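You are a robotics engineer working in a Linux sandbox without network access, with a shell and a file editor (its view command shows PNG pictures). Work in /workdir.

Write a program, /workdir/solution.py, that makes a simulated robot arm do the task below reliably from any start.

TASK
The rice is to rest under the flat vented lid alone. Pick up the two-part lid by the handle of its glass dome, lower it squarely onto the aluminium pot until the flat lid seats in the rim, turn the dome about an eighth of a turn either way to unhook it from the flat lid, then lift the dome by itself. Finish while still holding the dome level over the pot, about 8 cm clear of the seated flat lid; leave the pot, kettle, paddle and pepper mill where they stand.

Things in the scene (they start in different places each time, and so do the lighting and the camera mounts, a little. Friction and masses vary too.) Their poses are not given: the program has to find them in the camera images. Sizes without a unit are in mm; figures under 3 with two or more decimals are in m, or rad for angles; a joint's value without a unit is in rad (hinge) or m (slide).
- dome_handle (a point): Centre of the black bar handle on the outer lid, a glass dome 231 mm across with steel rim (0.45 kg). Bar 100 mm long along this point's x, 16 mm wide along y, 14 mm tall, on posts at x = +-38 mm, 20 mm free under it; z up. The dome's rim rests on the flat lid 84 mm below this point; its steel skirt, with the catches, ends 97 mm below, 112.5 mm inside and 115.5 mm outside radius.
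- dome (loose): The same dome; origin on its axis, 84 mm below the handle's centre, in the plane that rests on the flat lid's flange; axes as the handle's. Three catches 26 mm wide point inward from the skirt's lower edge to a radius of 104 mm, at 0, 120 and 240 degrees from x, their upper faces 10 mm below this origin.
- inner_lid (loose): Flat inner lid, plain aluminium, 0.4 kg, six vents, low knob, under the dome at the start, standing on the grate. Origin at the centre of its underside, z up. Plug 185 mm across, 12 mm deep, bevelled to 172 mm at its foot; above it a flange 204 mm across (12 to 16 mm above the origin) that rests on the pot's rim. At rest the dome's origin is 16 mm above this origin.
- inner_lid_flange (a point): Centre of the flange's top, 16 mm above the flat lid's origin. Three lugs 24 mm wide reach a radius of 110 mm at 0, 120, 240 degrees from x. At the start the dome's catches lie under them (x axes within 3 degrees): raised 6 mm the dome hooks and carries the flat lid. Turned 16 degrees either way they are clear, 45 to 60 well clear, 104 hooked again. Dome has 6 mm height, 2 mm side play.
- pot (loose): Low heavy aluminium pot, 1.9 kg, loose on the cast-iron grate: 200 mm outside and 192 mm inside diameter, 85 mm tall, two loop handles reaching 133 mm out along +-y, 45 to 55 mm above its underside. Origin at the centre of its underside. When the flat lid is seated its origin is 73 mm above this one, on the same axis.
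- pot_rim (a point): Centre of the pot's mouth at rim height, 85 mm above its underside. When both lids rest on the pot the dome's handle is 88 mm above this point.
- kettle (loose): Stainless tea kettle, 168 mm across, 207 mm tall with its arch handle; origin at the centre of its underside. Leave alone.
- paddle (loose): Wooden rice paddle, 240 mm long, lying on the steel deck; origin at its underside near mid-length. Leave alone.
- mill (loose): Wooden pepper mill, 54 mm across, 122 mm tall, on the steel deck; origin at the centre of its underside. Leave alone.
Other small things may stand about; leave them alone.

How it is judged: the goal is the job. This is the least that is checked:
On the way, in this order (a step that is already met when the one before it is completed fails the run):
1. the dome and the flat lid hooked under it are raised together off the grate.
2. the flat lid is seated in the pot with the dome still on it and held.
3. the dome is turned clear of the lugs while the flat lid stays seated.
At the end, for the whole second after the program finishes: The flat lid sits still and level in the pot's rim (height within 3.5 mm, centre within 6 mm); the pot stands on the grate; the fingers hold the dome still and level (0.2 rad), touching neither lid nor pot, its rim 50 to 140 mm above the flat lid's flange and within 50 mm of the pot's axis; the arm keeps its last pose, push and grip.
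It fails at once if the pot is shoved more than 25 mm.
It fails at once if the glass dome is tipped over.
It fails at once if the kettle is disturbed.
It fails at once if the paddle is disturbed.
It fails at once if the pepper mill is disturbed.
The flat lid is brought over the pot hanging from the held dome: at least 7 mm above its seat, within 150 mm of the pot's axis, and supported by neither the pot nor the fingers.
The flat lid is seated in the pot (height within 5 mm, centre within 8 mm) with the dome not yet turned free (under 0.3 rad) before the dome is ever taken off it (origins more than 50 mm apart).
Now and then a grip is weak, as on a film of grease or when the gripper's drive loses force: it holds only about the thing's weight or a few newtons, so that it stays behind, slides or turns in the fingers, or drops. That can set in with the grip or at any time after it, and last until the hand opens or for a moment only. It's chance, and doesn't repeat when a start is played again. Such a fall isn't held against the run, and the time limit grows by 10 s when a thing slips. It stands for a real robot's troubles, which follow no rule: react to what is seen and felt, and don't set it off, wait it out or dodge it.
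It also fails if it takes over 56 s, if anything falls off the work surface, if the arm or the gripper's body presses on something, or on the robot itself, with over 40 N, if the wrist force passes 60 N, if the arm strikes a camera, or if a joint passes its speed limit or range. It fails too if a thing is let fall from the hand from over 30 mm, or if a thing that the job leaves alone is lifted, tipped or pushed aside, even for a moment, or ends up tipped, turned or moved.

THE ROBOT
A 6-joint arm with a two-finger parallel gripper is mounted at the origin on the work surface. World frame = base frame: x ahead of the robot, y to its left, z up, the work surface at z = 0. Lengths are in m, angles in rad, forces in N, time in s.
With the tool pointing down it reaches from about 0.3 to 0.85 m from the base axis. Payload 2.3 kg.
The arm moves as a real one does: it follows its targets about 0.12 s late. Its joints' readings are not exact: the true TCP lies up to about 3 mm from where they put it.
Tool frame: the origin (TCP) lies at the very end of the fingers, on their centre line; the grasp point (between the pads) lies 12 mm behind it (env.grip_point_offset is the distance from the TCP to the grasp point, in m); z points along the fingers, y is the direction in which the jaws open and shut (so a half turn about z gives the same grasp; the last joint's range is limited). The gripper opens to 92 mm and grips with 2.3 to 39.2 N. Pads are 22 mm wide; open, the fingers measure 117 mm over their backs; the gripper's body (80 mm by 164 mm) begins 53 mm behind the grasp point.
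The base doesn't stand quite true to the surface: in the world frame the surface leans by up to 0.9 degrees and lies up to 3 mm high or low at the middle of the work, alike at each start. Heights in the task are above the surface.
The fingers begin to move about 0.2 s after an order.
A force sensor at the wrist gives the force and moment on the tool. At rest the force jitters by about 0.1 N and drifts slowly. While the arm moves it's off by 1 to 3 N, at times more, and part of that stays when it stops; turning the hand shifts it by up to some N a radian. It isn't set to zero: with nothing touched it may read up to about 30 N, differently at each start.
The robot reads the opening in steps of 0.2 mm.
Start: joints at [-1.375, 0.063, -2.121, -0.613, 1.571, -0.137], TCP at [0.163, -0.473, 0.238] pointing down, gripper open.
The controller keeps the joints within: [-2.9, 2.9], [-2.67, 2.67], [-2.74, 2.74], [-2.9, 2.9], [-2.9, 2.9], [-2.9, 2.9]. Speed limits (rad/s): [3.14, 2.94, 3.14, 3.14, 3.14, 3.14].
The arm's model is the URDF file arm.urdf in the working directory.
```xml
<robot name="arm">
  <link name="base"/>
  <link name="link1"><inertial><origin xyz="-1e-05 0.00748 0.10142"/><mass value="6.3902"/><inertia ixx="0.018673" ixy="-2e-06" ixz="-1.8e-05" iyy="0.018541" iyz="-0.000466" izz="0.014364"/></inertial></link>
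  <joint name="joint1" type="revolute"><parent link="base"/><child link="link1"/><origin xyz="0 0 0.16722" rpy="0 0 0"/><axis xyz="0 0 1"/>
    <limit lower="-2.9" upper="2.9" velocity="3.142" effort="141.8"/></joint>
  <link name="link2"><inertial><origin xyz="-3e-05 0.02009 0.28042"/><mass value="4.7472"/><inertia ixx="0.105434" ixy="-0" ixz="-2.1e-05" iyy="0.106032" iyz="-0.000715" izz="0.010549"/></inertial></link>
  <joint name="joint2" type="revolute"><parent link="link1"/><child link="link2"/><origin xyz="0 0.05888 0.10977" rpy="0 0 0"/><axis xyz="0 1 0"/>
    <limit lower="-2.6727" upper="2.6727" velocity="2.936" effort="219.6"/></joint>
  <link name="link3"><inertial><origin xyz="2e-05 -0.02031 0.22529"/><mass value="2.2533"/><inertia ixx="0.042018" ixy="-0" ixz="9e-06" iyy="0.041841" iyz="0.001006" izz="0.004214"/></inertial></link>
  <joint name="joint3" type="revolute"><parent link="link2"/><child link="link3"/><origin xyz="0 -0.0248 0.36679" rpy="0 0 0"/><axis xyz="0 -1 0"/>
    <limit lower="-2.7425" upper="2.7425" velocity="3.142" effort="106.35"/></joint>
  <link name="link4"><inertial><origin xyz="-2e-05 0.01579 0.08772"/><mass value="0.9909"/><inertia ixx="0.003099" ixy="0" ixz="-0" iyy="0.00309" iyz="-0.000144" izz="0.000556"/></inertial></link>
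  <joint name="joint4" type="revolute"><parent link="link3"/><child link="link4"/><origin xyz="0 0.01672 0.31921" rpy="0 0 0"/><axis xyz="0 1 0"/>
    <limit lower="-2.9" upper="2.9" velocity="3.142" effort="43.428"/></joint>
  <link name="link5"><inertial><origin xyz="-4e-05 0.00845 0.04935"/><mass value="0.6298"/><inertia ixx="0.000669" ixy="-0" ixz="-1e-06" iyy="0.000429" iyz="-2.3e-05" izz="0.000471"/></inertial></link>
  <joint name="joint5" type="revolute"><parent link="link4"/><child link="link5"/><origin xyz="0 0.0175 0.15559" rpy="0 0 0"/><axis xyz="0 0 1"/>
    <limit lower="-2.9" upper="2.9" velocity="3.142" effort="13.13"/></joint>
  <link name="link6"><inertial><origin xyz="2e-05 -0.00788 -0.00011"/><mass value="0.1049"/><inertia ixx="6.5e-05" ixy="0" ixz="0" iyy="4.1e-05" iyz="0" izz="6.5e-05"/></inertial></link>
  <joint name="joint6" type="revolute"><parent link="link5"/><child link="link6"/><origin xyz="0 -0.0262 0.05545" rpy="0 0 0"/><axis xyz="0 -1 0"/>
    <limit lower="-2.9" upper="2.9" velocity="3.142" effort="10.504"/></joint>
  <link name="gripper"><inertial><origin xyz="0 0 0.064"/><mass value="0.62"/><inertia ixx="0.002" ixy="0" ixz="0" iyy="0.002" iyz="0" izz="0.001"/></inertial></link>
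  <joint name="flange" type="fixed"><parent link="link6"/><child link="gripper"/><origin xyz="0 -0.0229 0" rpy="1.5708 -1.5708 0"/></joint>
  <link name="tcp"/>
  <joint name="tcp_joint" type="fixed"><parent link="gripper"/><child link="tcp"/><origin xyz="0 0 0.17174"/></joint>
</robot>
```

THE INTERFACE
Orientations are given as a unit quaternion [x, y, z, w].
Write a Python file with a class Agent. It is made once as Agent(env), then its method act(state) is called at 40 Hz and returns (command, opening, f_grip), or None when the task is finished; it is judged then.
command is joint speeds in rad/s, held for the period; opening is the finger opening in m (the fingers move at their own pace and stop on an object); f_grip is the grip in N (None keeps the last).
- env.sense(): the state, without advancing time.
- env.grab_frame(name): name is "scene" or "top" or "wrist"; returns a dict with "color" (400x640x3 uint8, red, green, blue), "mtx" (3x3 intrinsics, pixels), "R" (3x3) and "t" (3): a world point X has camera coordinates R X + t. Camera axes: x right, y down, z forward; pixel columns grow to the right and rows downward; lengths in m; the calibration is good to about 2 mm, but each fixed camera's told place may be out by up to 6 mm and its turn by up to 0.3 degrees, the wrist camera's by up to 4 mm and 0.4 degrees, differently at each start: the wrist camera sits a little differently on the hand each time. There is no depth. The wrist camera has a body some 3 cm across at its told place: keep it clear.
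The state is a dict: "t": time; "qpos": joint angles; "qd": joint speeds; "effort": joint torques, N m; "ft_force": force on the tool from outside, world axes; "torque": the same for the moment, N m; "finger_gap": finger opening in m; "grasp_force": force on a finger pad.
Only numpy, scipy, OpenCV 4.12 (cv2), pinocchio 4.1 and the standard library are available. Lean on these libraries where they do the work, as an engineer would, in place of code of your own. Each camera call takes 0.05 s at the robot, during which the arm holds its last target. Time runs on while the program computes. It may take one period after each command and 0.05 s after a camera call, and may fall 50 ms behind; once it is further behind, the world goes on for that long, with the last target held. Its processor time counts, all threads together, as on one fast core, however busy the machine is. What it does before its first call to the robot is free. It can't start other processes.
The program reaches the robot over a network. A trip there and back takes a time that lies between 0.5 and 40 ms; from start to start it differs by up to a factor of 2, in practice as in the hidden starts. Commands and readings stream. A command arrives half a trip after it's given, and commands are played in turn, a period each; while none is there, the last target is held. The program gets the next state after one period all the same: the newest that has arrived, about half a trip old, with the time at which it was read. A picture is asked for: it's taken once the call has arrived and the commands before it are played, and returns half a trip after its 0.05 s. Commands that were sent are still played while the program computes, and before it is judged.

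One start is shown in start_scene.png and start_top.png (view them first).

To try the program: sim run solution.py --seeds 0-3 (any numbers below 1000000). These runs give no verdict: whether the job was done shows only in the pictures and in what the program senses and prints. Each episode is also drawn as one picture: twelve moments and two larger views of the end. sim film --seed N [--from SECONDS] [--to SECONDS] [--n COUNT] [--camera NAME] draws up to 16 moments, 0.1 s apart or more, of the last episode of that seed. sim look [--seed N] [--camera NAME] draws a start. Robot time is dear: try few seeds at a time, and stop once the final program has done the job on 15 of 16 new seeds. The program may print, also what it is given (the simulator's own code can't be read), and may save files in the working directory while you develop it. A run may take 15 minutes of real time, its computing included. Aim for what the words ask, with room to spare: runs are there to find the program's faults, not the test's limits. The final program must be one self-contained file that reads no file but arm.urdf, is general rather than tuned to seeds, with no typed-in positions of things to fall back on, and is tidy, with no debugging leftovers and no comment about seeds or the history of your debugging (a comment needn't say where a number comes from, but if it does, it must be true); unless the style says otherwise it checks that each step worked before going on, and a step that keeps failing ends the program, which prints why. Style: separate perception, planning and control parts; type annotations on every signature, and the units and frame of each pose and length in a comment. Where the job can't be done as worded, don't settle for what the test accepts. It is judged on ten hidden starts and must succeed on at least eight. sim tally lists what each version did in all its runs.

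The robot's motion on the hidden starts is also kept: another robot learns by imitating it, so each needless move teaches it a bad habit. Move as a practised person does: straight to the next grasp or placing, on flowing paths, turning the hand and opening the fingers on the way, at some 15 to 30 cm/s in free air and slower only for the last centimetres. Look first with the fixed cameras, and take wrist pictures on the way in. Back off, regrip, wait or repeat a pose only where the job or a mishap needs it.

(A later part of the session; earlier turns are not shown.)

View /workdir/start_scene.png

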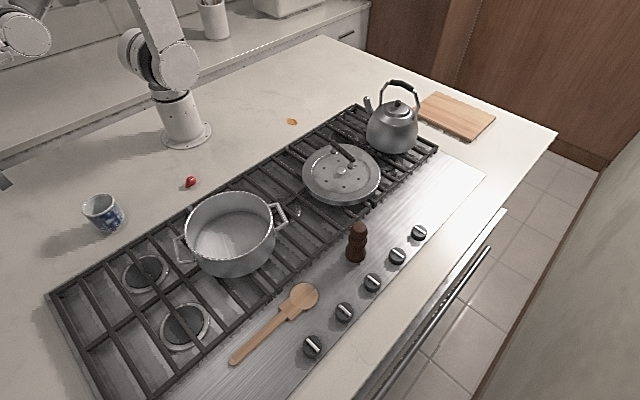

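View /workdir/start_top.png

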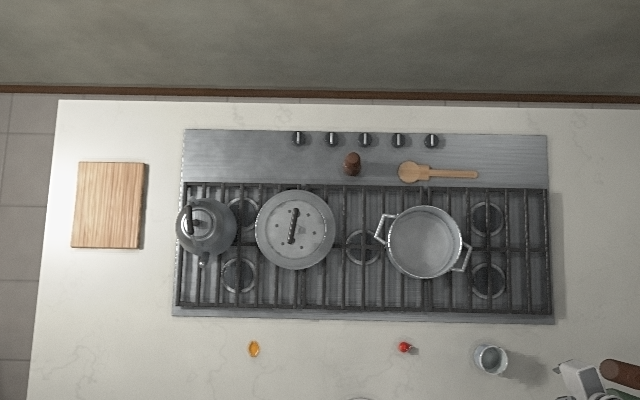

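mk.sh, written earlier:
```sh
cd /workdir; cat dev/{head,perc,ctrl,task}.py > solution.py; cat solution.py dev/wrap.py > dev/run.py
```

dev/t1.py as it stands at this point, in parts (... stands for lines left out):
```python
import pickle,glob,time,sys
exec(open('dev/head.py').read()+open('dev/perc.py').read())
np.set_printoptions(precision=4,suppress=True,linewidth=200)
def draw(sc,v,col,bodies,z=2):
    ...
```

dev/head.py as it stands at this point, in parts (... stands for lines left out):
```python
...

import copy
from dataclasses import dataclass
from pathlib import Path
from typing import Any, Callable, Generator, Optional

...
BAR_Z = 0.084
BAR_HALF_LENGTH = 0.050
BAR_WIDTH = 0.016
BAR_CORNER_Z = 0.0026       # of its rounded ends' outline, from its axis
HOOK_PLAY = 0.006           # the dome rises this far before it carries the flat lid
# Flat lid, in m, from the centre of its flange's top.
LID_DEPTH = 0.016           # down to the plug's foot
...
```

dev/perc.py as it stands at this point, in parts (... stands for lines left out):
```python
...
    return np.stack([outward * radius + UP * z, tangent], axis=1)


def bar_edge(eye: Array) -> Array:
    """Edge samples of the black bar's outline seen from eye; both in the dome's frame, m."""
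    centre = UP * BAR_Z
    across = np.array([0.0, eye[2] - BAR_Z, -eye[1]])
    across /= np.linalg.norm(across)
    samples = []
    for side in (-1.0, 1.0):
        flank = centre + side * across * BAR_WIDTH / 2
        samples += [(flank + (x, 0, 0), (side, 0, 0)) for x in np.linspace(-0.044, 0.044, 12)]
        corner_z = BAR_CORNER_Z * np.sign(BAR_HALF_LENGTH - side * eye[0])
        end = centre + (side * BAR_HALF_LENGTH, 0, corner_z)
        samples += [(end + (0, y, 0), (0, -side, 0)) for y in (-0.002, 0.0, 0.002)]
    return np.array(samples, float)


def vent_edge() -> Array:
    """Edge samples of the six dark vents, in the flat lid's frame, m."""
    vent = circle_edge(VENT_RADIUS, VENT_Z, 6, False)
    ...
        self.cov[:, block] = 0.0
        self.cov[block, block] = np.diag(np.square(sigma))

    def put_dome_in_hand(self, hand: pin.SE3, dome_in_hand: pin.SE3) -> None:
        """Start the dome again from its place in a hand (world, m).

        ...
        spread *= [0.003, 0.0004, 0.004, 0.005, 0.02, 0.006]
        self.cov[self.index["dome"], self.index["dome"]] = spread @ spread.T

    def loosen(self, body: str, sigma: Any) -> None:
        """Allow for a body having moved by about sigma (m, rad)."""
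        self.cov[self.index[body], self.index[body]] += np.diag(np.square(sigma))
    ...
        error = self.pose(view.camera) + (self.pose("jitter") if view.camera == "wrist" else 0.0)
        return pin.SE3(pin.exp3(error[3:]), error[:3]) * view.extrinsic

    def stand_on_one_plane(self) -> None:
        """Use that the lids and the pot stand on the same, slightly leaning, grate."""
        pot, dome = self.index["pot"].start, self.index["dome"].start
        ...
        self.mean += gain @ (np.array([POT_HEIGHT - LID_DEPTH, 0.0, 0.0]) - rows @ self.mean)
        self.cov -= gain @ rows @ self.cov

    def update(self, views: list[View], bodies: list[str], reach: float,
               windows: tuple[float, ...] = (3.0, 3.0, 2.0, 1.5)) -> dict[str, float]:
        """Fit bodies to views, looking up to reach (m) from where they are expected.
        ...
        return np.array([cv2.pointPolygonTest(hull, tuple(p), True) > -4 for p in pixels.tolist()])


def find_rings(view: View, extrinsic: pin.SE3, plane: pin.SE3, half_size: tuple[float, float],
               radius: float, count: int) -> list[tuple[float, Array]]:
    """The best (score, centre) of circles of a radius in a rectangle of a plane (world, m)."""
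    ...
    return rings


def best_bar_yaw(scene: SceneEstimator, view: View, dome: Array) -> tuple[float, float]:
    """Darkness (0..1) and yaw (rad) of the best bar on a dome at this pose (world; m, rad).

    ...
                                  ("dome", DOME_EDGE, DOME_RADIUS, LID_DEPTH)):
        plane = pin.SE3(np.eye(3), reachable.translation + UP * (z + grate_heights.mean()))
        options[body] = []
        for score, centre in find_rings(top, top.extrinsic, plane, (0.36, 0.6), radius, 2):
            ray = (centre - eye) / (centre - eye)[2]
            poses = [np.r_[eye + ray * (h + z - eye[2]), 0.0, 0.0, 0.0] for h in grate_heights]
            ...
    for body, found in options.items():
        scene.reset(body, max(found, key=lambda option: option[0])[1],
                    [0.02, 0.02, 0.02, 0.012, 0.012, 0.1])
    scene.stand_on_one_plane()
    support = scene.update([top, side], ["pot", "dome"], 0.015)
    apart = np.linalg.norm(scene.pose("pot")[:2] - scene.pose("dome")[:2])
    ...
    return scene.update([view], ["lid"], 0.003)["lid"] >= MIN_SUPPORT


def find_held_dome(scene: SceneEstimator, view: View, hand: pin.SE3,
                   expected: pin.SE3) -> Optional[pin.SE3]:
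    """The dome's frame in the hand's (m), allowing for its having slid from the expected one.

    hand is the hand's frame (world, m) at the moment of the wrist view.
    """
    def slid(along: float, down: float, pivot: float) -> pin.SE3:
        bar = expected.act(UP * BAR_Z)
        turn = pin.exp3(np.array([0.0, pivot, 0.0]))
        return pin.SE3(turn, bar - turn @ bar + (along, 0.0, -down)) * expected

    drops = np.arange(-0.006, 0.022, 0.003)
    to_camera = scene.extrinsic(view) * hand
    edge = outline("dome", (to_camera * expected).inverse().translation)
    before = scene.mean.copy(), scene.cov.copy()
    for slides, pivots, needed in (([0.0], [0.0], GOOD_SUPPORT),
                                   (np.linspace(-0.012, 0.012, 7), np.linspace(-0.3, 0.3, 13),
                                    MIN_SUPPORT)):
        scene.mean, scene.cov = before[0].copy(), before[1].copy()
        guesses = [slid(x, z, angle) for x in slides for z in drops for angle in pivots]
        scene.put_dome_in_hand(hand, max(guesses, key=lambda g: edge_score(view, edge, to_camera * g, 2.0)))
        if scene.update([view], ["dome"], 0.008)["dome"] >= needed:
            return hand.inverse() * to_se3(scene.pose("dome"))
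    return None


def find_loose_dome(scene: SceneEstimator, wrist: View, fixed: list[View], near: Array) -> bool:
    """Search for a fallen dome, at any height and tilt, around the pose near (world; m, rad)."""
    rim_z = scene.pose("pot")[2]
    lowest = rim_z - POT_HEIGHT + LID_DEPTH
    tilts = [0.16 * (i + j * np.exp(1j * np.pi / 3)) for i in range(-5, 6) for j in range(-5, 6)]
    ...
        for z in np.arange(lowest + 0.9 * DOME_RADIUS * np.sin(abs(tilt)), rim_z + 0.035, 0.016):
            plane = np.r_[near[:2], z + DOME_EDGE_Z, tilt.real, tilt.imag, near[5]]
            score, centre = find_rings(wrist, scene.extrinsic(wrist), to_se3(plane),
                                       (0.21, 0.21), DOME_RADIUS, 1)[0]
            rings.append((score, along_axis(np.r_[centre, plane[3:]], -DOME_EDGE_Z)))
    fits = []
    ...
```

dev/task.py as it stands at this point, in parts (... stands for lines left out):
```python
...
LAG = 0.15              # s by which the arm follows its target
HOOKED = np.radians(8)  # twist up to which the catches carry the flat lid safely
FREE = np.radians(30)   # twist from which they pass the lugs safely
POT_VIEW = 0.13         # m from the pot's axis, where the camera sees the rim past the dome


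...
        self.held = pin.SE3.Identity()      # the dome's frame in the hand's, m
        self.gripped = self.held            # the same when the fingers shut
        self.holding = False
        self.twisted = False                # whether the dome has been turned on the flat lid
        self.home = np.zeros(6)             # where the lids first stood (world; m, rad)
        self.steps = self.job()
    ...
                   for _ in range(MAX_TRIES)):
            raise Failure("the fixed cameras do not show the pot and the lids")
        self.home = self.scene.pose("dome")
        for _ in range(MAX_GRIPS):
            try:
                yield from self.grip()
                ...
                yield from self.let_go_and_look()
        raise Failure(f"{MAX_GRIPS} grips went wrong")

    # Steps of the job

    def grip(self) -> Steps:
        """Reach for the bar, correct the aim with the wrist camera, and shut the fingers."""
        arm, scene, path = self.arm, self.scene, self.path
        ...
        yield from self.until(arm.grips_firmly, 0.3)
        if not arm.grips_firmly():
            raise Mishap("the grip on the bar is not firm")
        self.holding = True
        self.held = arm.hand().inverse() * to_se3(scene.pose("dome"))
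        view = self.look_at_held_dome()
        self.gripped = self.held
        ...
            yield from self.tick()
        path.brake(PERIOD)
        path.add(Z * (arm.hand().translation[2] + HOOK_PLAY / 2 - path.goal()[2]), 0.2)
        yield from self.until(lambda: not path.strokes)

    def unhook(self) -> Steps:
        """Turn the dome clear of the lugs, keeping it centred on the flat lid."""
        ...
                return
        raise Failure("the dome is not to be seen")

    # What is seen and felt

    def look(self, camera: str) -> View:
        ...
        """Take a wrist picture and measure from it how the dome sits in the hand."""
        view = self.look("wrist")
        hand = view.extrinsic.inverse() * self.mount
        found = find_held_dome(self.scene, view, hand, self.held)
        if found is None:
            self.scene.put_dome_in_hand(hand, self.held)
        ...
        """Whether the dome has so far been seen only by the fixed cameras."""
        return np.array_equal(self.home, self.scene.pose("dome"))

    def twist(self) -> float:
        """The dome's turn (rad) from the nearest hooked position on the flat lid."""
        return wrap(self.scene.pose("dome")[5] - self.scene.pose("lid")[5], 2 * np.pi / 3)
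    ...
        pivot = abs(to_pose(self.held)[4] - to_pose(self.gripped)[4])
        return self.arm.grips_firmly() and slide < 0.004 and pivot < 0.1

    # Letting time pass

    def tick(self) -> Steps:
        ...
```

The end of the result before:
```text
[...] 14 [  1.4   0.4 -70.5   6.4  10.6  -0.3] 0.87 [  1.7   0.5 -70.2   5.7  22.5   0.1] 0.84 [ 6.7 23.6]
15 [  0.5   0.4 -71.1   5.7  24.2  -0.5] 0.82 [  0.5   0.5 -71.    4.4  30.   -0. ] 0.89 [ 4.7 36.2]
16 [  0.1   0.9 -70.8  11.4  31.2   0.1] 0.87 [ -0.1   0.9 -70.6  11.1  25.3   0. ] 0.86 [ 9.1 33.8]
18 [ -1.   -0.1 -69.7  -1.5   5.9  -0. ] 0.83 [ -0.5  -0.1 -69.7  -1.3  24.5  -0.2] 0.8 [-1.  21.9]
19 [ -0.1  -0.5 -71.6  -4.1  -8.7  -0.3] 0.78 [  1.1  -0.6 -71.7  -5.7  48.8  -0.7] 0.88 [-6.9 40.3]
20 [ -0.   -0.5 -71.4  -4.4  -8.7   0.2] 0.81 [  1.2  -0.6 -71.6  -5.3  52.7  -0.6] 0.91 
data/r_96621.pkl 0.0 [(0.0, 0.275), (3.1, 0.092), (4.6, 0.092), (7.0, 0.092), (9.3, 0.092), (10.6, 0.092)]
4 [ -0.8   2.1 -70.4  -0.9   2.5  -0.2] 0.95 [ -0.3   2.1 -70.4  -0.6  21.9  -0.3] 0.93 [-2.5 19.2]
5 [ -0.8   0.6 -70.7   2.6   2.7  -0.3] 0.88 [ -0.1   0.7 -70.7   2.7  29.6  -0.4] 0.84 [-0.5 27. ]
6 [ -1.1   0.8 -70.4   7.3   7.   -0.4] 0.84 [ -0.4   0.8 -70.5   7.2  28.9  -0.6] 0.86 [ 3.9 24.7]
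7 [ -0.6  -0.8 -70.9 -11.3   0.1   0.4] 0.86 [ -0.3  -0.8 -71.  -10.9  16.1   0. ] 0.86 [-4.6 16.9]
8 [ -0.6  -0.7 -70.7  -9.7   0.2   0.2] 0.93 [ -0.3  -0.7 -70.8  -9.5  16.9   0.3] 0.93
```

```bash
cd /workdir; python - <<'E'
def rep(s,a,b):
    assert s.count(a)==1,a
    return s.replace(a,b)
def cut(s,a,b,new):
    i=s.index(a);j=s.index(b,i);return s[:i]+new+s[j:]
s=open('dev/head.py').read()
s=rep(s,"BAR_CORNER_Z = 0.0026       # of its rounded ends' outline, from its axis\n","")
s=rep(s,"from pathlib","from functools import lru_cache\nfrom pathlib")
open('dev/head.py','w').write(s)

s=open('dev/perc.py').read()
s=cut(s,"def bar_edge","def vent_edge",'''def bar_edge(eye: Array) -> Array:
    """Edge samples of the black bar's flanks seen from eye; both in the dome's frame, m.

    Its ends are left out: highlights make their outline unreliable.
    """
    across = np.array([0.0, eye[2] - BAR_Z, -eye[1]])
    across *= BAR_WIDTH / 2 / np.linalg.norm(across)
    return np.array([(side * across + (x, 0.0, BAR_Z), (side, 0.0, 0.0)) for side in (-1.0, 1.0)
                     for x in np.linspace(-0.9, 0.9, 12) * BAR_HALF_LENGTH])


''')
s=cut(s,"    def put_dome_in_hand","    def loosen",'''    def constrain(self, rows: Array, surprise: Array, sigma: Any) -> None:
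        """Use that rows @ mean should change by surprise, give or take sigma (m or rad)."""
        spread = rows @ self.cov @ rows.T + np.diag(np.square(sigma))
        gain = self.cov @ rows.T @ np.linalg.inv(spread)
        self.mean += gain @ surprise
        self.cov -= gain @ rows @ self.cov

    def carry_dome(self, hand: pin.SE3, dome_in_hand: pin.SE3, slack: Any) -> None:
        """Move the dome to its place in a hand (world, m), keeping what is known of it.

        slack (m, rad) is how far the bar may have shifted along and turned about the hand's
        axes. The pads centre the bar and hold it square.
        """
        block, dome = self.index["dome"], hand * dome_in_hand
        moved = np.eye(len(self.mean))
        moved[block, block] = np.kron(np.eye(2), dome.rotation @ to_se3(self.pose("dome")).rotation.T)
        self.mean[block] = to_pose(dome)
        self.cov = moved @ self.cov @ moved.T
        from_bar = np.kron(np.eye(2), hand.rotation)
        from_bar[:3, 3:] = hand.rotation @ pin.skew(UP * BAR_Z)
        self.cov[block, block] += from_bar @ np.diag(np.square(slack)) @ from_bar.T
        rows = np.zeros((3, len(self.mean)))
        rows[:, block] = np.linalg.inv(from_bar)[[1, 3, 5]]
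        askew = np.r_[dome_in_hand.act(UP * BAR_Z)[1], to_pose(dome_in_hand)[[3, 5]]]
        self.constrain(rows, -askew, [0.0005, 0.006, 0.006])

''')
s=cut(s,"    def stand_on_one_plane","    def update",'''    def rest_dome(self, height: float) -> None:
        """Use that the dome lies parallel to the pot's rim, height (m) above its plane."""
        pot, dome = self.index["pot"].start, self.index["dome"].start
        dx, dy, _ = self.pose("dome")[:3] - self.pose("pot")[:3]
        rows = np.zeros((3, len(self.mean)))
        rows[0, [dome + 2, pot + 2, pot + 3, pot + 4]] = 1.0, -1.0, -dy, dx
        rows[1, [dome + 3, pot + 3]] = 1.0, -1.0
        rows[2, [dome + 4, pot + 4]] = 1.0, -1.0
        self.constrain(rows, UP[::-1] * height - rows @ self.mean, [0.0007, 0.002, 0.002])

    def support(self, view: View, body: str) -> float:
        """The share of a body's visible outline that lies where it is estimated to be."""
        _, miss, quality = self._match(view, body, 0.0, 2.0)
        return float(np.sum((quality > 0) & (np.abs(miss) < 1.2)) / max(len(miss), 16))

''')
s=rep(s,"scene.stand_on_one_plane()","scene.rest_dome(LID_DEPTH - POT_HEIGHT)")
s=cut(s,"def find_rings","def best_bar_yaw",'''@lru_cache
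def ring_kernels(radius: float) -> tuple[Array, Array]:
    """Kernels that sum radial gradients, as doubled angles, on a circle of radius (cells)."""
    span = int(radius) + 2
    u, v = np.mgrid[-span:span + 1, -span:span + 1]
    ring = np.exp(-0.5 * ((np.hypot(u, v) - radius) / 0.7) ** 2)
    kernel = ring / ring.sum() * np.exp(2j * np.arctan2(v, u))
    return kernel.real.astype(np.float32), kernel.imag.astype(np.float32)


def find_rings(view: View, extrinsic: pin.SE3, plane: pin.SE3, half_size: tuple[float, float],
               radius: float, count: int) -> list[tuple[float, Array]]:
    """The best (score, centre) of circles of a radius in a rectangle of a plane (world, m)."""
    cell = 0.004
    xs, ys = (np.arange(-half, half, cell) for half in half_size)
    frame = extrinsic * plane
    to_cells = np.array([[0.0, cell, xs[0]], [cell, 0.0, ys[0]], [0.0, 0.0, 1.0]])
    homography = view.mtx @ np.c_[frame.rotation[:, :2], frame.translation] @ to_cells
    flat = np.log(10.0 + cv2.warpPerspective(view.gray, homography, (len(ys), len(xs)),
                                             flags=cv2.INTER_LINEAR | cv2.WARP_INVERSE_MAP,
                                             borderMode=cv2.BORDER_REPLICATE))
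    gx, gy = cv2.Sobel(flat, -1, 0, 1) / 8, cv2.Sobel(flat, -1, 1, 0) / 8
    energy = gx * gx + gy * gy + 0.03 ** 2
    kernels = ring_kernels(radius / cell)
    score = sum(cv2.matchTemplate(field / energy, kernel, cv2.TM_CCORR)
                for field, kernel in zip((gx * gx - gy * gy, 2 * gx * gy), kernels))
    span, rings = len(kernels[0]) // 2, []
    for _ in range(count):
        _, best, _, (j, i) = cv2.minMaxLoc(score)
        rings.append((best, plane.act(np.array([xs[i + span], ys[j + span], 0.0]))))
        cv2.circle(score, (j, i), span // 2, 0.0, -1)
    return rings


''')
s=rep(s,"(0.36, 0.6)","(0.4, 0.65)")
s=rep(s,"(0.21, 0.21)","(0.23, 0.23)")
s=cut(s,"def find_held_dome","def find_loose_dome",'''def find_held_dome(scene: SceneEstimator, view: View, hand: pin.SE3,
                   expected: pin.SE3) -> pin.SE3:
    """The dome's frame in the hand's (m), allowing for its having slid from the expected one.

    hand is the hand's frame (world, m) at the moment of the wrist view.
    """
    def slid(along: float, down: float, pivot: float) -> pin.SE3:
        bar = expected.act(UP * BAR_Z)
        turn = pin.exp3(np.array([0.0, pivot, 0.0]))
        return pin.SE3(turn, bar - turn @ bar + (along, 0.0, -down)) * expected

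    scene.carry_dome(hand, expected, [0.0003, 0.003, 0.0007, 0.01, 0.004, 0.02])
    trial = copy.deepcopy(scene)
    if trial.update([view], ["dome"], 0.005)["dome"] < GOOD_SUPPORT:
        to_camera = scene.extrinsic(view) * hand
        edge = outline("dome", (to_camera * expected).inverse().translation)[::2]
        guesses = [slid(0.0, down, pivot) for down in np.arange(-0.009, 0.022, 0.003)
                   for pivot in np.linspace(-0.3, 0.3, 21)]
        best = max(guesses, key=lambda guess: edge_score(view, edge, to_camera * guess, 2.0))
        other = copy.deepcopy(scene)
        other.carry_dome(hand, best, [0.002, 0.001, 0.005, 0.01, 0.05, 0.01])
        other.update([view], ["dome"], 0.008)
        if other.support(view, "dome") > trial.support(view, "dome") + 0.1:
            trial = other
    scene.mean, scene.cov = trial.mean, trial.cov
    return hand.inverse() * to_se3(scene.pose("dome"))


''')
s=s[:s.index("def find_loose_dome")]+'''def search_dome(scene: SceneEstimator, wrist: View, near: Array) -> list[Array]:
    """Likely poses of a fallen dome, at any height and tilt, around near (world; m, rad)."""
    rim_z = scene.pose("pot")[2]
    lowest = rim_z - POT_HEIGHT + LID_DEPTH
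    tilts = [0.18 * (i + j * np.exp(1j * np.pi / 3)) for i in range(-5, 6) for j in range(-5, 6)]
    rings = []
    for tilt in (t for t in tilts if abs(t) < 0.75):
        for z in np.arange(lowest + 0.9 * DOME_RADIUS * np.sin(abs(tilt)), rim_z + 0.035, 0.016):
            plane = np.r_[near[:2], z + DOME_EDGE_Z, tilt.real, tilt.imag, near[5]]
            score, centre = find_rings(wrist, scene.extrinsic(wrist), to_se3(plane),
                                       (0.23, 0.23), DOME_RADIUS, 1)[0]
            rings.append((score, along_axis(np.r_[centre, plane[3:]], -DOME_EDGE_Z)))
    return [pose for _, pose in sorted(rings, key=lambda ring: -ring[0])[:8]]


def fit_loose_dome(scene: SceneEstimator, views: list[View], guesses: list[Array],
                   yaw: float) -> bool:
    """Fit the dome from the best of some guesses (world; m, rad); views[0] is the wrist's.

    Of the bar's two yaws, the one nearer to yaw (rad) is taken.
    """
    wrist, fits = views[0], []
    for pose in guesses:
        trial = copy.deepcopy(scene)
        for used, windows in (([wrist], (8.0, 6.0, 4.0, 2.0)), (views, (5.0, 3.0, 2.0, 1.5))):
            bar_yaw = best_bar_yaw(trial, wrist, pose)[1]
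            trial.reset("dome", np.r_[pose[:5], yaw + wrap(bar_yaw - yaw, np.pi)], FALLEN_SIGMA)
            trial.update(used, ["dome"], 0.008 * (len(used) == 1), windows)
            pose = trial.pose("dome")
        darkness = best_bar_yaw(trial, wrist, pose)[0]
        if trial.support(wrist, "dome") >= GOOD_SUPPORT and darkness > 0.3:
            fits.append((darkness + sum(trial.support(view, "dome") for view in views), trial))
    if not fits:
        return False
    best = max(fits, key=lambda fit: fit[0])[1]
    scene.mean, scene.cov = best.mean, best.cov
    off = scene.pose("dome") - scene.pose("pot")
    for height in (LID_DEPTH - POT_HEIGHT, SEAT_Z):
        if abs(off[2] - height) < 0.006 and np.hypot(*off[3:5]) < 0.03:
            scene.rest_dome(height)
    return True


'''
open('dev/perc.py','w').write(s)

s=open('dev/task.py').read()
s=cut(s,"        for _ in range(MAX_GRIPS):","    # Steps of the job",'''        for attempt in range(MAX_GRIPS):
            try:
                if attempt:
                    yield from self.let_go_and_look()
                yield from self.reach(look=not attempt)
                yield from self.grip()
                for _ in range(MAX_TRIES):
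                    if not self.lid_seated():
                        yield from self.hook()
                        yield from self.seat_lid()
                    yield from self.unhook()
                    if (yield from self.lift_dome()):
                        print(f"Done at {self.arm.state['t']:.1f} s.")
                        return
                raise Failure("the dome does not come off the flat lid")
            except Mishap as mishap:
                print(f"At {self.arm.state['t']:.1f} s {mishap}.")
        raise Failure(f"{MAX_GRIPS} grips went wrong")

''')
s=cut(s,"    def grip(self)","    # What is seen",'''    def reach(self, look: bool) -> Steps:
        """Bring the open fingers around the bar; with look, correct the aim on the way in."""
        arm, scene, path = self.arm, self.scene, self.path
        plan_reach(path, grasp_pose(scene.pose("dome")))
        if look:
            yield from self.until(lambda: path.way_left() < 0.03)
            if scene.update([self.look("wrist")], ["dome", "pot"], 0.015)["dome"] < MIN_SUPPORT:
                raise Mishap("the wrist camera does not show the dome where it was expected")
            path.steer(grasp_pose(scene.pose("dome")), 0.6)
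        unloaded = arm.lift_force(20)
        while path.time_left() > 0.25:
            yield from self.tick()
            if arm.lift_force(2) - unloaded > 10.0:
                raise Mishap("the fingers have struck something")

    def grip(self) -> Steps:
        """Shut the fingers on the bar, and see how the lids lie in the hand."""
        arm, scene = self.arm, self.scene
        arm.opening = 0.0
        yield from self.until(lambda: not self.path.strokes and arm.grips_firmly(), 1.3)
        if not arm.grips_firmly():
            raise Mishap("the grip on the bar is not firm")
        self.holding = True
        self.held = arm.hand().inverse() * to_se3(scene.pose("dome"))
        view = self.look_at_held_dome()
        self.gripped = self.held
        dome, lid = scene.pose("dome"), scene.pose("lid")
        if not self.twisted:
            self.find_lid_or_assume(view, dome)
        elif not self.lid_seated():
            self.find_lid_or_assume(view, np.r_[dome[:5], lid[5]])
        else:
            self.find_lid_or_assume(view, lid)

    def hook(self) -> Steps:
        """Turn the catches back under the lugs, if a mishap has moved them."""
        if abs(self.twist()) > HOOKED:
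            dome = along_axis(self.scene.pose("dome"), EASE)
            dome[5] -= self.twist()
            self.path.steer(hand_pose(dome, self.held))
            yield from self.finish_strokes()
        self.twisted = False

    def seat_lid(self) -> Steps:
        """Carry the lids over the pot and lower them until the flat lid sits in the rim."""
        for _ in range(MAX_TRIES):
            rest = yield from self.carry()
            yield from self.lower(rest)
            view = self.look_at_held_dome()
            self.find_lid_or_assume(view, along_axis(self.scene.pose("dome"), -EASE))
            if self.lid_seated():
                return
            print("The flat lid stands on the rim; lifting it for a new look at the pot.")
            self.scene.loosen("pot", POT_KNOCK)
        raise Failure("the flat lid does not seat in the pot")

    def carry(self) -> Steps:
        """Lift the lids and swing them over the pot, with a look at both on the way.

        Returns the pose (world; m, rad) at which the dome is to come to rest.
        """
        scene, path = self.scene, self.path
        height = RIM_CLEARANCE + LID_DEPTH - SEAT_Z + HOOK_PLAY
        rest = seat_pose(scene.pose("pot"), path.goal()[5])
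        goal = hand_pose(along_axis(rest, height), self.held)
        distance = np.linalg.norm((scene.pose("dome") - rest)[:2])
        detour = distance < 0.8 * POT_VIEW
        if detour:
            aside = (self.home - rest) * XY
            goal += aside / np.linalg.norm(aside) * 0.8 * POT_VIEW
        plan_lift(path, goal, HOOK_PLAY + 0.002, distance - 2 * DOME_RADIUS - 0.02)
        yield from self.until(lambda: path.time_left() < 0.1 or (
            not detour and path.way_left() < POT_VIEW and goal[2] - path.pose[2] < 0.002))
        view = self.look_at_held_dome()
        scene.update([view], ["pot"], 0.02)
        hanging = along_axis(scene.pose("dome"), -HOOK_PLAY)
        if not find_lid(scene, view, hanging):
            raise Failure("the flat lid does not hang under the dome")
        # The plug and the catches have about equal room, so they share the lids' side play.
        play = np.clip((scene.pose("lid") - hanging) * XY, -0.003, 0.003)
        rest = seat_pose(scene.pose("pot"), rest[5]) - play / 2
        path.steer(hand_pose(along_axis(rest, height), self.held), 0.6)
        yield from self.until(lambda: path.time_left() < 0.4)
        return rest

    def lower(self, rest: Array) -> Steps:
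        """Lower the dome towards its pose at rest (world; m, rad), feeling for the touch.

        Once the wrist is rid of more than the flat lid's weight, the dome has touched down;
        it is then eased up so that it neither rests on the flat lid nor carries it.
        """
        arm, path = self.arm, self.path
        bottom = hand_pose(rest, self.held)
        hanging = arm.lift_force(24)
        path.steer(bottom + Z * (LID_DEPTH + HOOK_PLAY), 0.7)
        yield from self.until(lambda: path.time_left() < 0.25
                              or arm.lift_force(2) - hanging > TOUCH_LOAD)
        while (relief := arm.lift_force(2) - hanging) < TOUCH_LOAD:
            height = path.goal()[2] - bottom[2]
            if height < -0.012:
                raise Failure("the dome finds nothing to rest on")
            speed = 0.03 if height > HOOK_PLAY and relief < 2.5 else 0.012
            path.add(-Z * speed * PERIOD, 0.1)
            yield from self.tick()
        path.brake(PERIOD)
        path.add(Z * (arm.hand().translation[2] + EASE - path.goal()[2]), 0.2)
        yield from self.until(lambda: not path.strokes)

    def unhook(self) -> Steps:
        """Turn the dome clear of the lugs, keeping it centred on the flat lid."""
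        scene, path = self.scene, self.path

        def centred(yaw: float, height: float) -> Array:
            dome = np.r_[scene.pose("lid")[:3], scene.pose("pot")[3:5], yaw]
            return hand_pose(dome, self.held) * (1 - Z) + Z * height

        self.check_grip()
        if abs(self.twist()) > FREE:
            return
        height = path.goal()[2] + (EASE if self.regripped_on_pot() else 0.0)
        self.twisted = True
        for _ in range(MAX_TRIES):
            turn = (-TWIST if self.twist() < -HOOKED else TWIST) - self.twist()
            yaw = scene.pose("dome")[5] + turn
            path.steer(centred(yaw, height))
            yield from self.until(lambda: path.time_left() < 0.3)
            view = self.look_at_held_dome()
            # The flat lid can only have stayed, or have been dragged the same way.
            find_lid(scene, view, scene.pose("lid") + (0, 0, 0, 0, 0, 0.4 * turn))
            self.check_grip()
            if abs(self.twist()) > FREE:
                path.steer(centred(yaw, height))
                yield from self.until(lambda: path.time_left() < 0.1)
                return
            print("The flat lid has turned along with the dome; setting the dome lower.")
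            height -= EASE / 2
        raise Failure("the flat lid keeps turning along with the dome")

    def lift_dome(self) -> Steps:
        """Raise the dome, level, over the pot, and return whether it is held there alone.

        If not, it is set back on the pot.
        """
        scene, path = self.scene, self.path
        lid = scene.pose("lid")
        rest = np.r_[lid[:3], scene.pose("pot")[3:5], path.goal()[5]]
        plan_lift(path, hand_pose(along_axis(rest, FINAL_LIFT), self.held), 0.012, 0.0)
        yield from self.finish_strokes()
        view = self.look_at_held_dome()
        yield from self.tick()
        if not find_lid(scene, view, lid):
            if not find_lid(scene, view, along_axis(scene.pose("dome"), -HOOK_PLAY)):
                raise Failure("the flat lid is not to be seen in the pot")
        if self.lid_seated() and self.grip_is_sound():
            return True
        print("The grip has given, or the flat lid has left its seat; setting the dome back.")
        yaw = scene.pose("lid")[5]
        yield from self.lower(rest)
        self.find_lid_or_assume(self.look_at_held_dome(), np.r_[rest[:5], yaw])
        return False

    def let_go_and_look(self) -> Steps:
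        """Open the hand, draw it up a little, and find the dome again."""
        arm, scene, path = self.arm, self.scene, self.path
        self.holding = False
        arm.opening = OPENING
        path.brake(0.15)
        if arm.has_bar():
            yield from self.until(lambda: arm.state["finger_gap"] > OPENING - 0.015, 0.8)
        scene.loosen("pot", POT_KNOCK)
        near = to_pose(arm.hand())
        guesses = [scene.pose("dome"), seat_pose(scene.pose("pot"), near[5])]
        for rise in (0.03, 0.06, 0.06):
            path.steer(np.r_[along_axis(path.goal(), rise)[:3], 0.0, 0.0, near[5]])
            yield from self.finish_strokes()
            views = [self.look(camera) for camera in ("wrist", "top", "scene")]
            if (fit_loose_dome(scene, views, guesses, near[5])
                    or fit_loose_dome(scene, views, search_dome(scene, views[0], near), near[5])):
                return
        raise Failure("the dome is not to be seen")

''')
s=cut(s,"        found = find_held_dome","    def twist(",'''        self.held = find_held_dome(self.scene, view, hand, self.held)
        return view

    def find_lid_or_assume(self, view: View, guess: Array) -> None:
        """Fit the flat lid near guess (world; m, rad); if its vents are hidden, take the guess."""
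        if not find_lid(self.scene, view, guess):
            self.scene.reset("lid", guess, FALLEN_SIGMA)

''')
s=rep(s,'''    # Letting time pass''','''    def check_grip(self) -> None:
        """Call for a new grip if this one has given; the dome must be down."""
        if not self.grip_is_sound():
            raise Mishap("the bar has moved in the fingers")

    # Letting time pass''')
s=rep(s,"height = path.goal()[2] + (EASE if self.regripped_on_pot() else 0.0)","height = path.goal()[2] + (0.0 if self.eased else EASE)")
s=rep(s,"        self.holding = True\n","        self.holding, self.eased = True, False\n")
s=rep(s,"        yield from self.until(lambda: not path.strokes)\n","        self.eased = True\n        yield from self.until(lambda: not path.strokes)\n")
s=rep(s,"        self.twisted = False                #","        self.eased = False                  # whether the hand bears the dome's weight on the pot\n        self.twisted = False                #")
s=rep(s,"POT_VIEW = 0.13 ","EASE = 0.002            # m by which the dome is held off the flange while it turns\nTOUCH_LOAD = 6.5        # N; more than the flat lid weighs\nPOT_KNOCK = (0.005, 0.005, 0.001, 0.0, 0.0, 0.0)    # m, rad that a knock may move the pot\nPOT_VIEW = 0.13 ")
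open('dev/task.py','w').write(s)
E
bash dev/mk.sh; OMP_NUM_THREADS=1 python dev/t1.py 2>&1 | head -12 | cut -c1-150;  mv data/r_* data/old/; sim run dev/run.py --seeds 3-6
```

```text
True 0.081 [ 0.4885  0.1655  0.1189 -0.0076  0.0016  0.    ] [ 0.5212 -0.1549  0.0526 -0.0071  0.0016 -0.5456] {'pot': np.float64(0.9583333333333334),
True 0.073 [ 0.4906 -0.1774  0.1149 -0.0036  0.0055  0.    ] [ 0.5101  0.2092  0.0444 -0.0035  0.0057 -0.1078] {'pot': np.float64(0.8583333333333333),
True 0.078 [ 0.4703 -0.1787  0.1189 -0.0053  0.0021  0.    ] [ 0.4689  0.1566  0.048  -0.0049  0.0022 -0.4212] {'pot': np.float64(0.8833333333333333),
True 0.098 [ 0.5264  0.1603  0.1218 -0.0055  0.0065  0.    ] [ 0.5424 -0.145   0.0546 -0.0049  0.0068  0.3072] {'pot': np.float64(0.9333333333333333),
True 0.072 [ 0.553   0.1781  0.1169 -0.0083  0.0068  0.    ] [ 0.5176 -0.1813  0.0512 -0.0078  0.0069 -0.404 ] {'pot': np.float64(0.9583333333333334),
True 0.069 [ 0.4655 -0.1827  0.1188 -0.0031  0.0076 -0.    ] [ 0.5413  0.1951  0.048  -0.0032  0.0078 -0.5508] {'pot': np.float64(0.9166666666666666),
True 0.08 [ 0.5141  0.1663  0.1163 -0.0072  0.0031 -0.    ] [ 0.5594 -0.1644  0.0497 -0.007   0.0032 -0.25  ] {'pot': np.float64(0.8875), 'dome': np.f
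True 0.075 [ 0.4896 -0.145   0.12   -0.0048  0.0057 -0.    ] [ 0.5217  0.2054  0.049  -0.0045  0.0058  0.3656] {'pot': np.float64(0.8791666666666667),
True 0.07 [ 0.4956  0.2085  0.1143 -0.0103  0.0019  0.    ] [ 0.5489 -0.1845  0.0496 -0.0097  0.002  -0.1931] {'pot': np.float64(0.9375), 'dome': np.f
True 0.07 [ 0.5337 -0.1417  0.1191 -0.001   0.0018 -0.    ] [ 0.5492  0.1634  0.0498 -0.001   0.002   0.4631] {'pot': np.float64(0.9333333333333333), 
True 0.067 [ 0.4693  0.1744  0.1164 -0.0101  0.0076 -0.    ] [ 0.4709 -0.1463  0.051  -0.0096  0.0077 -0.4241] {'pot': np.float64(0.8916666666666667),
True 0.076 [ 0.5591  0.1609  0.1147 -0.0057  0.0056 -0.    ] [ 0.5132 -0.1947  0.0481 -0.0052  0.0057  0.4154] {'pot': np.float64(0.925), 'dome': np.f
seed 3: ran (13.03 s)
  peaks (forces smoothed over 0.04 s; joint_speed as a share of its limit): {'wrist_N': 9.6, 'joint_speed': 0.29}
  printed:
    4.3 held [ -0.3  -0.1 -71.   -0.7   3.2   0.5] lid 1 -dome [ 0.1 -1.8  0.6  0.2  2.6  7.2] -seat [ -1.3 334.4 -74.3   1.6   3.1]
    6.4 held [ -0.2   0.1 -71.2   1.7   3.4   0.3] lid 1 -dome [ 1.2 -1.2 -5.4 -2.   3.   9.2] -seat [ -0.1 151.5  43.    1.2   1.6]
    8.7 held [ -0.4   0.4 -71.2   3.8   4.8  -0.3] lid 1 -dome [ 0.6 -1.4  0.4  0.9  2.3  9. ] -seat [ 1.1 -0.9  1.3  2.4 -0.8]
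    9.9 held [ -0.3   0.  -71.    0.4   4.    0.1] lid 1 -dome [   0.5    0.4   -1.8    4.7    0.8 -694.5] -seat [ 1.1 -0.6  1.6  2.   0.5]
    11.7 held [ -0.2   0.  -70.8   0.4   2.7   0. ] lid 1 -dome [  -0.7    0.7  -85.6    2.8    2.6 -836.9] -seat [ 1.  -0.   1.2  3.1  1.2]
    Done at 11.7 s.
    /workdir/data/r_95320.pkl
seed 4: ran (12.44 s)
  peaks (forces smoothed over 0.04 s; joint_speed as a share of its limit): {'wrist_N': 9.04, 'joint_speed': 0.29}
  printed:
    3.5 held [ -0.7  -0.  -70.4   0.1   2.2   0.2] lid 1 -dome [ 0.6 -0.9  0.3 -1.2  3.4  9.7] -seat [ -35.  -360.9  -70.4   -0.4    3.6]
    5.6 held [ -0.7   0.  -70.5   0.3   3.5   0.1] lid 1 -dome [ 2.  -1.4 -5.8 -0.4  2.7  8.8] -seat [ -12.6 -152.5   43.9    1.6    0.9]
    8.2 held [ -0.7  -0.1 -70.3  -1.5   5.3   0.8] lid 1 -dome [ 1.3 -1.7  0.3  0.5  3.2  8.1] -seat [ 1.5 -1.  -0.9  0.   1.4]
    9.4 held [ -0.4   0.1 -70.1   1.4   3.2  -0.3] lid 1 -dome [   0.6   -1.9   -2.7   -2.9    4.8 -696.5] -seat [ 1.5 -1.1 -0.9  0.   3.3]
    11.1 held [ -0.2   0.2 -70.    1.9   1.5  -0.6] lid 1 -dome [  -1.2   -0.3  -85.2   -1.7    5.6 -837.4] -seat [ 1.3 -1.  -1.  -0.3  4.1]
    Done at 11.1 s.
    /workdir/data/r_60621.pkl
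seed 5: ran (13.45 s)
  peaks (forces smoothed over 0.04 s; joint_speed as a share of its limit): {'wrist_N': 9.67, 'joint_speed': 0.28}
  printed:
    4.6 held [ -0.4  -0.1 -71.   -0.5   2.6  -0.3] lid 1 -dome [ 0.  -0.4  0.4 -0.9  3.2  2.7] -seat [ 75.8 377.7 -75.   -0.2   3.3]
    6.9 held [ -0.5   0.1 -71.1   1.1   2.3  -0.2] lid 1 -dome [ 1.5  0.2 -5.6 -1.8  4.7  1.6] -seat [ 31.2 151.3  43.2   0.8   3.9]
    9.2 held [ -0.8   0.3 -71.2   3.8   4.   -0.9] lid 1 -dome [ 0.8 -0.   0.3 -0.1  3.7  1.6] -seat [ 1.3 -0.3  1.9  1.6 -0. ]
    10.4 held [ -0.6   0.1 -71.1   1.4   3.4  -0.3] lid 1 -dome [   1.1    1.5   -1.7    0.6   -1.4 -699.6] -seat [ 1.5  0.9  2.1 -0.1 -1.4]
    12.1 held [ -0.1  -0.2 -71.8  -2.2   1.1   0. ] lid 1 -dome [  -1.7    0.4  -84.9    2.1    2.5 -836.4] -seat [ 1.2  1.4  1.5 -1.2 -1.1]
    Done at 12.1 s.
    /workdir/data/r_89494.pkl
seed 6: ran (12.54 s)
  peaks (forces smoothed over 0.04 s; joint_speed as a share of its limit): {'wrist_N': 9.42, 'joint_speed': 0.29}
  printed:
    3.6 held [ -1.2  -0.1 -70.6  -0.3   3.4   0.2] lid 1 -dome [ 0.6 -0.4  0.9 -2.4  1.8 49.6] -seat [  45.3 -331.5  -70.5   -2.1    2.9]
    5.7 held [ -1.3  -0.2 -70.8  -1.5   5.6   0.6] lid 1 -dome [ 2.3 -0.8 -4.8 -1.1  0.7 51.4] -seat [  21.7 -152.1   43.6   -1.3    3.6]
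    8.2 held [ -1.5  -0.4 -71.   -5.    8.6   1.9] lid 1 -dome [ 1.8 -0.5  1.6 -0.7  2.1 48.2] -seat [ 1.5 -0.2 -0.2 -3.3  2.2]
    9.5 held [ -1.6  -0.2 -70.   -1.6   8.2   0.2] lid 1 -dome [   0.4   -1.2   -2.3   -2.7    5.5 -701. ] -seat [ 1.2  0.  -0.4 -0.4  6.2]
    11.2 held [ -1.4   0.1 -70.    1.3   5.9  -0.2] lid 1 -dome [  -1.    -0.2  -85.3   -2.9    7.7 -837.4] -seat [ 0.8  0.2 -0.7  1.   7.4]
    Done at 11.2 s.
    /workdir/data/r_89776.pkl
seed 3 drawn, picture: /workdir/pics/film_27_3.png
seed 4 drawn, picture: /workdir/pics/film_27_4.png
seed 5 drawn, picture: /workdir/pics/film_27_5.png
seed 6 drawn, picture: /workdir/pics/film_27_6.png
4 run
```

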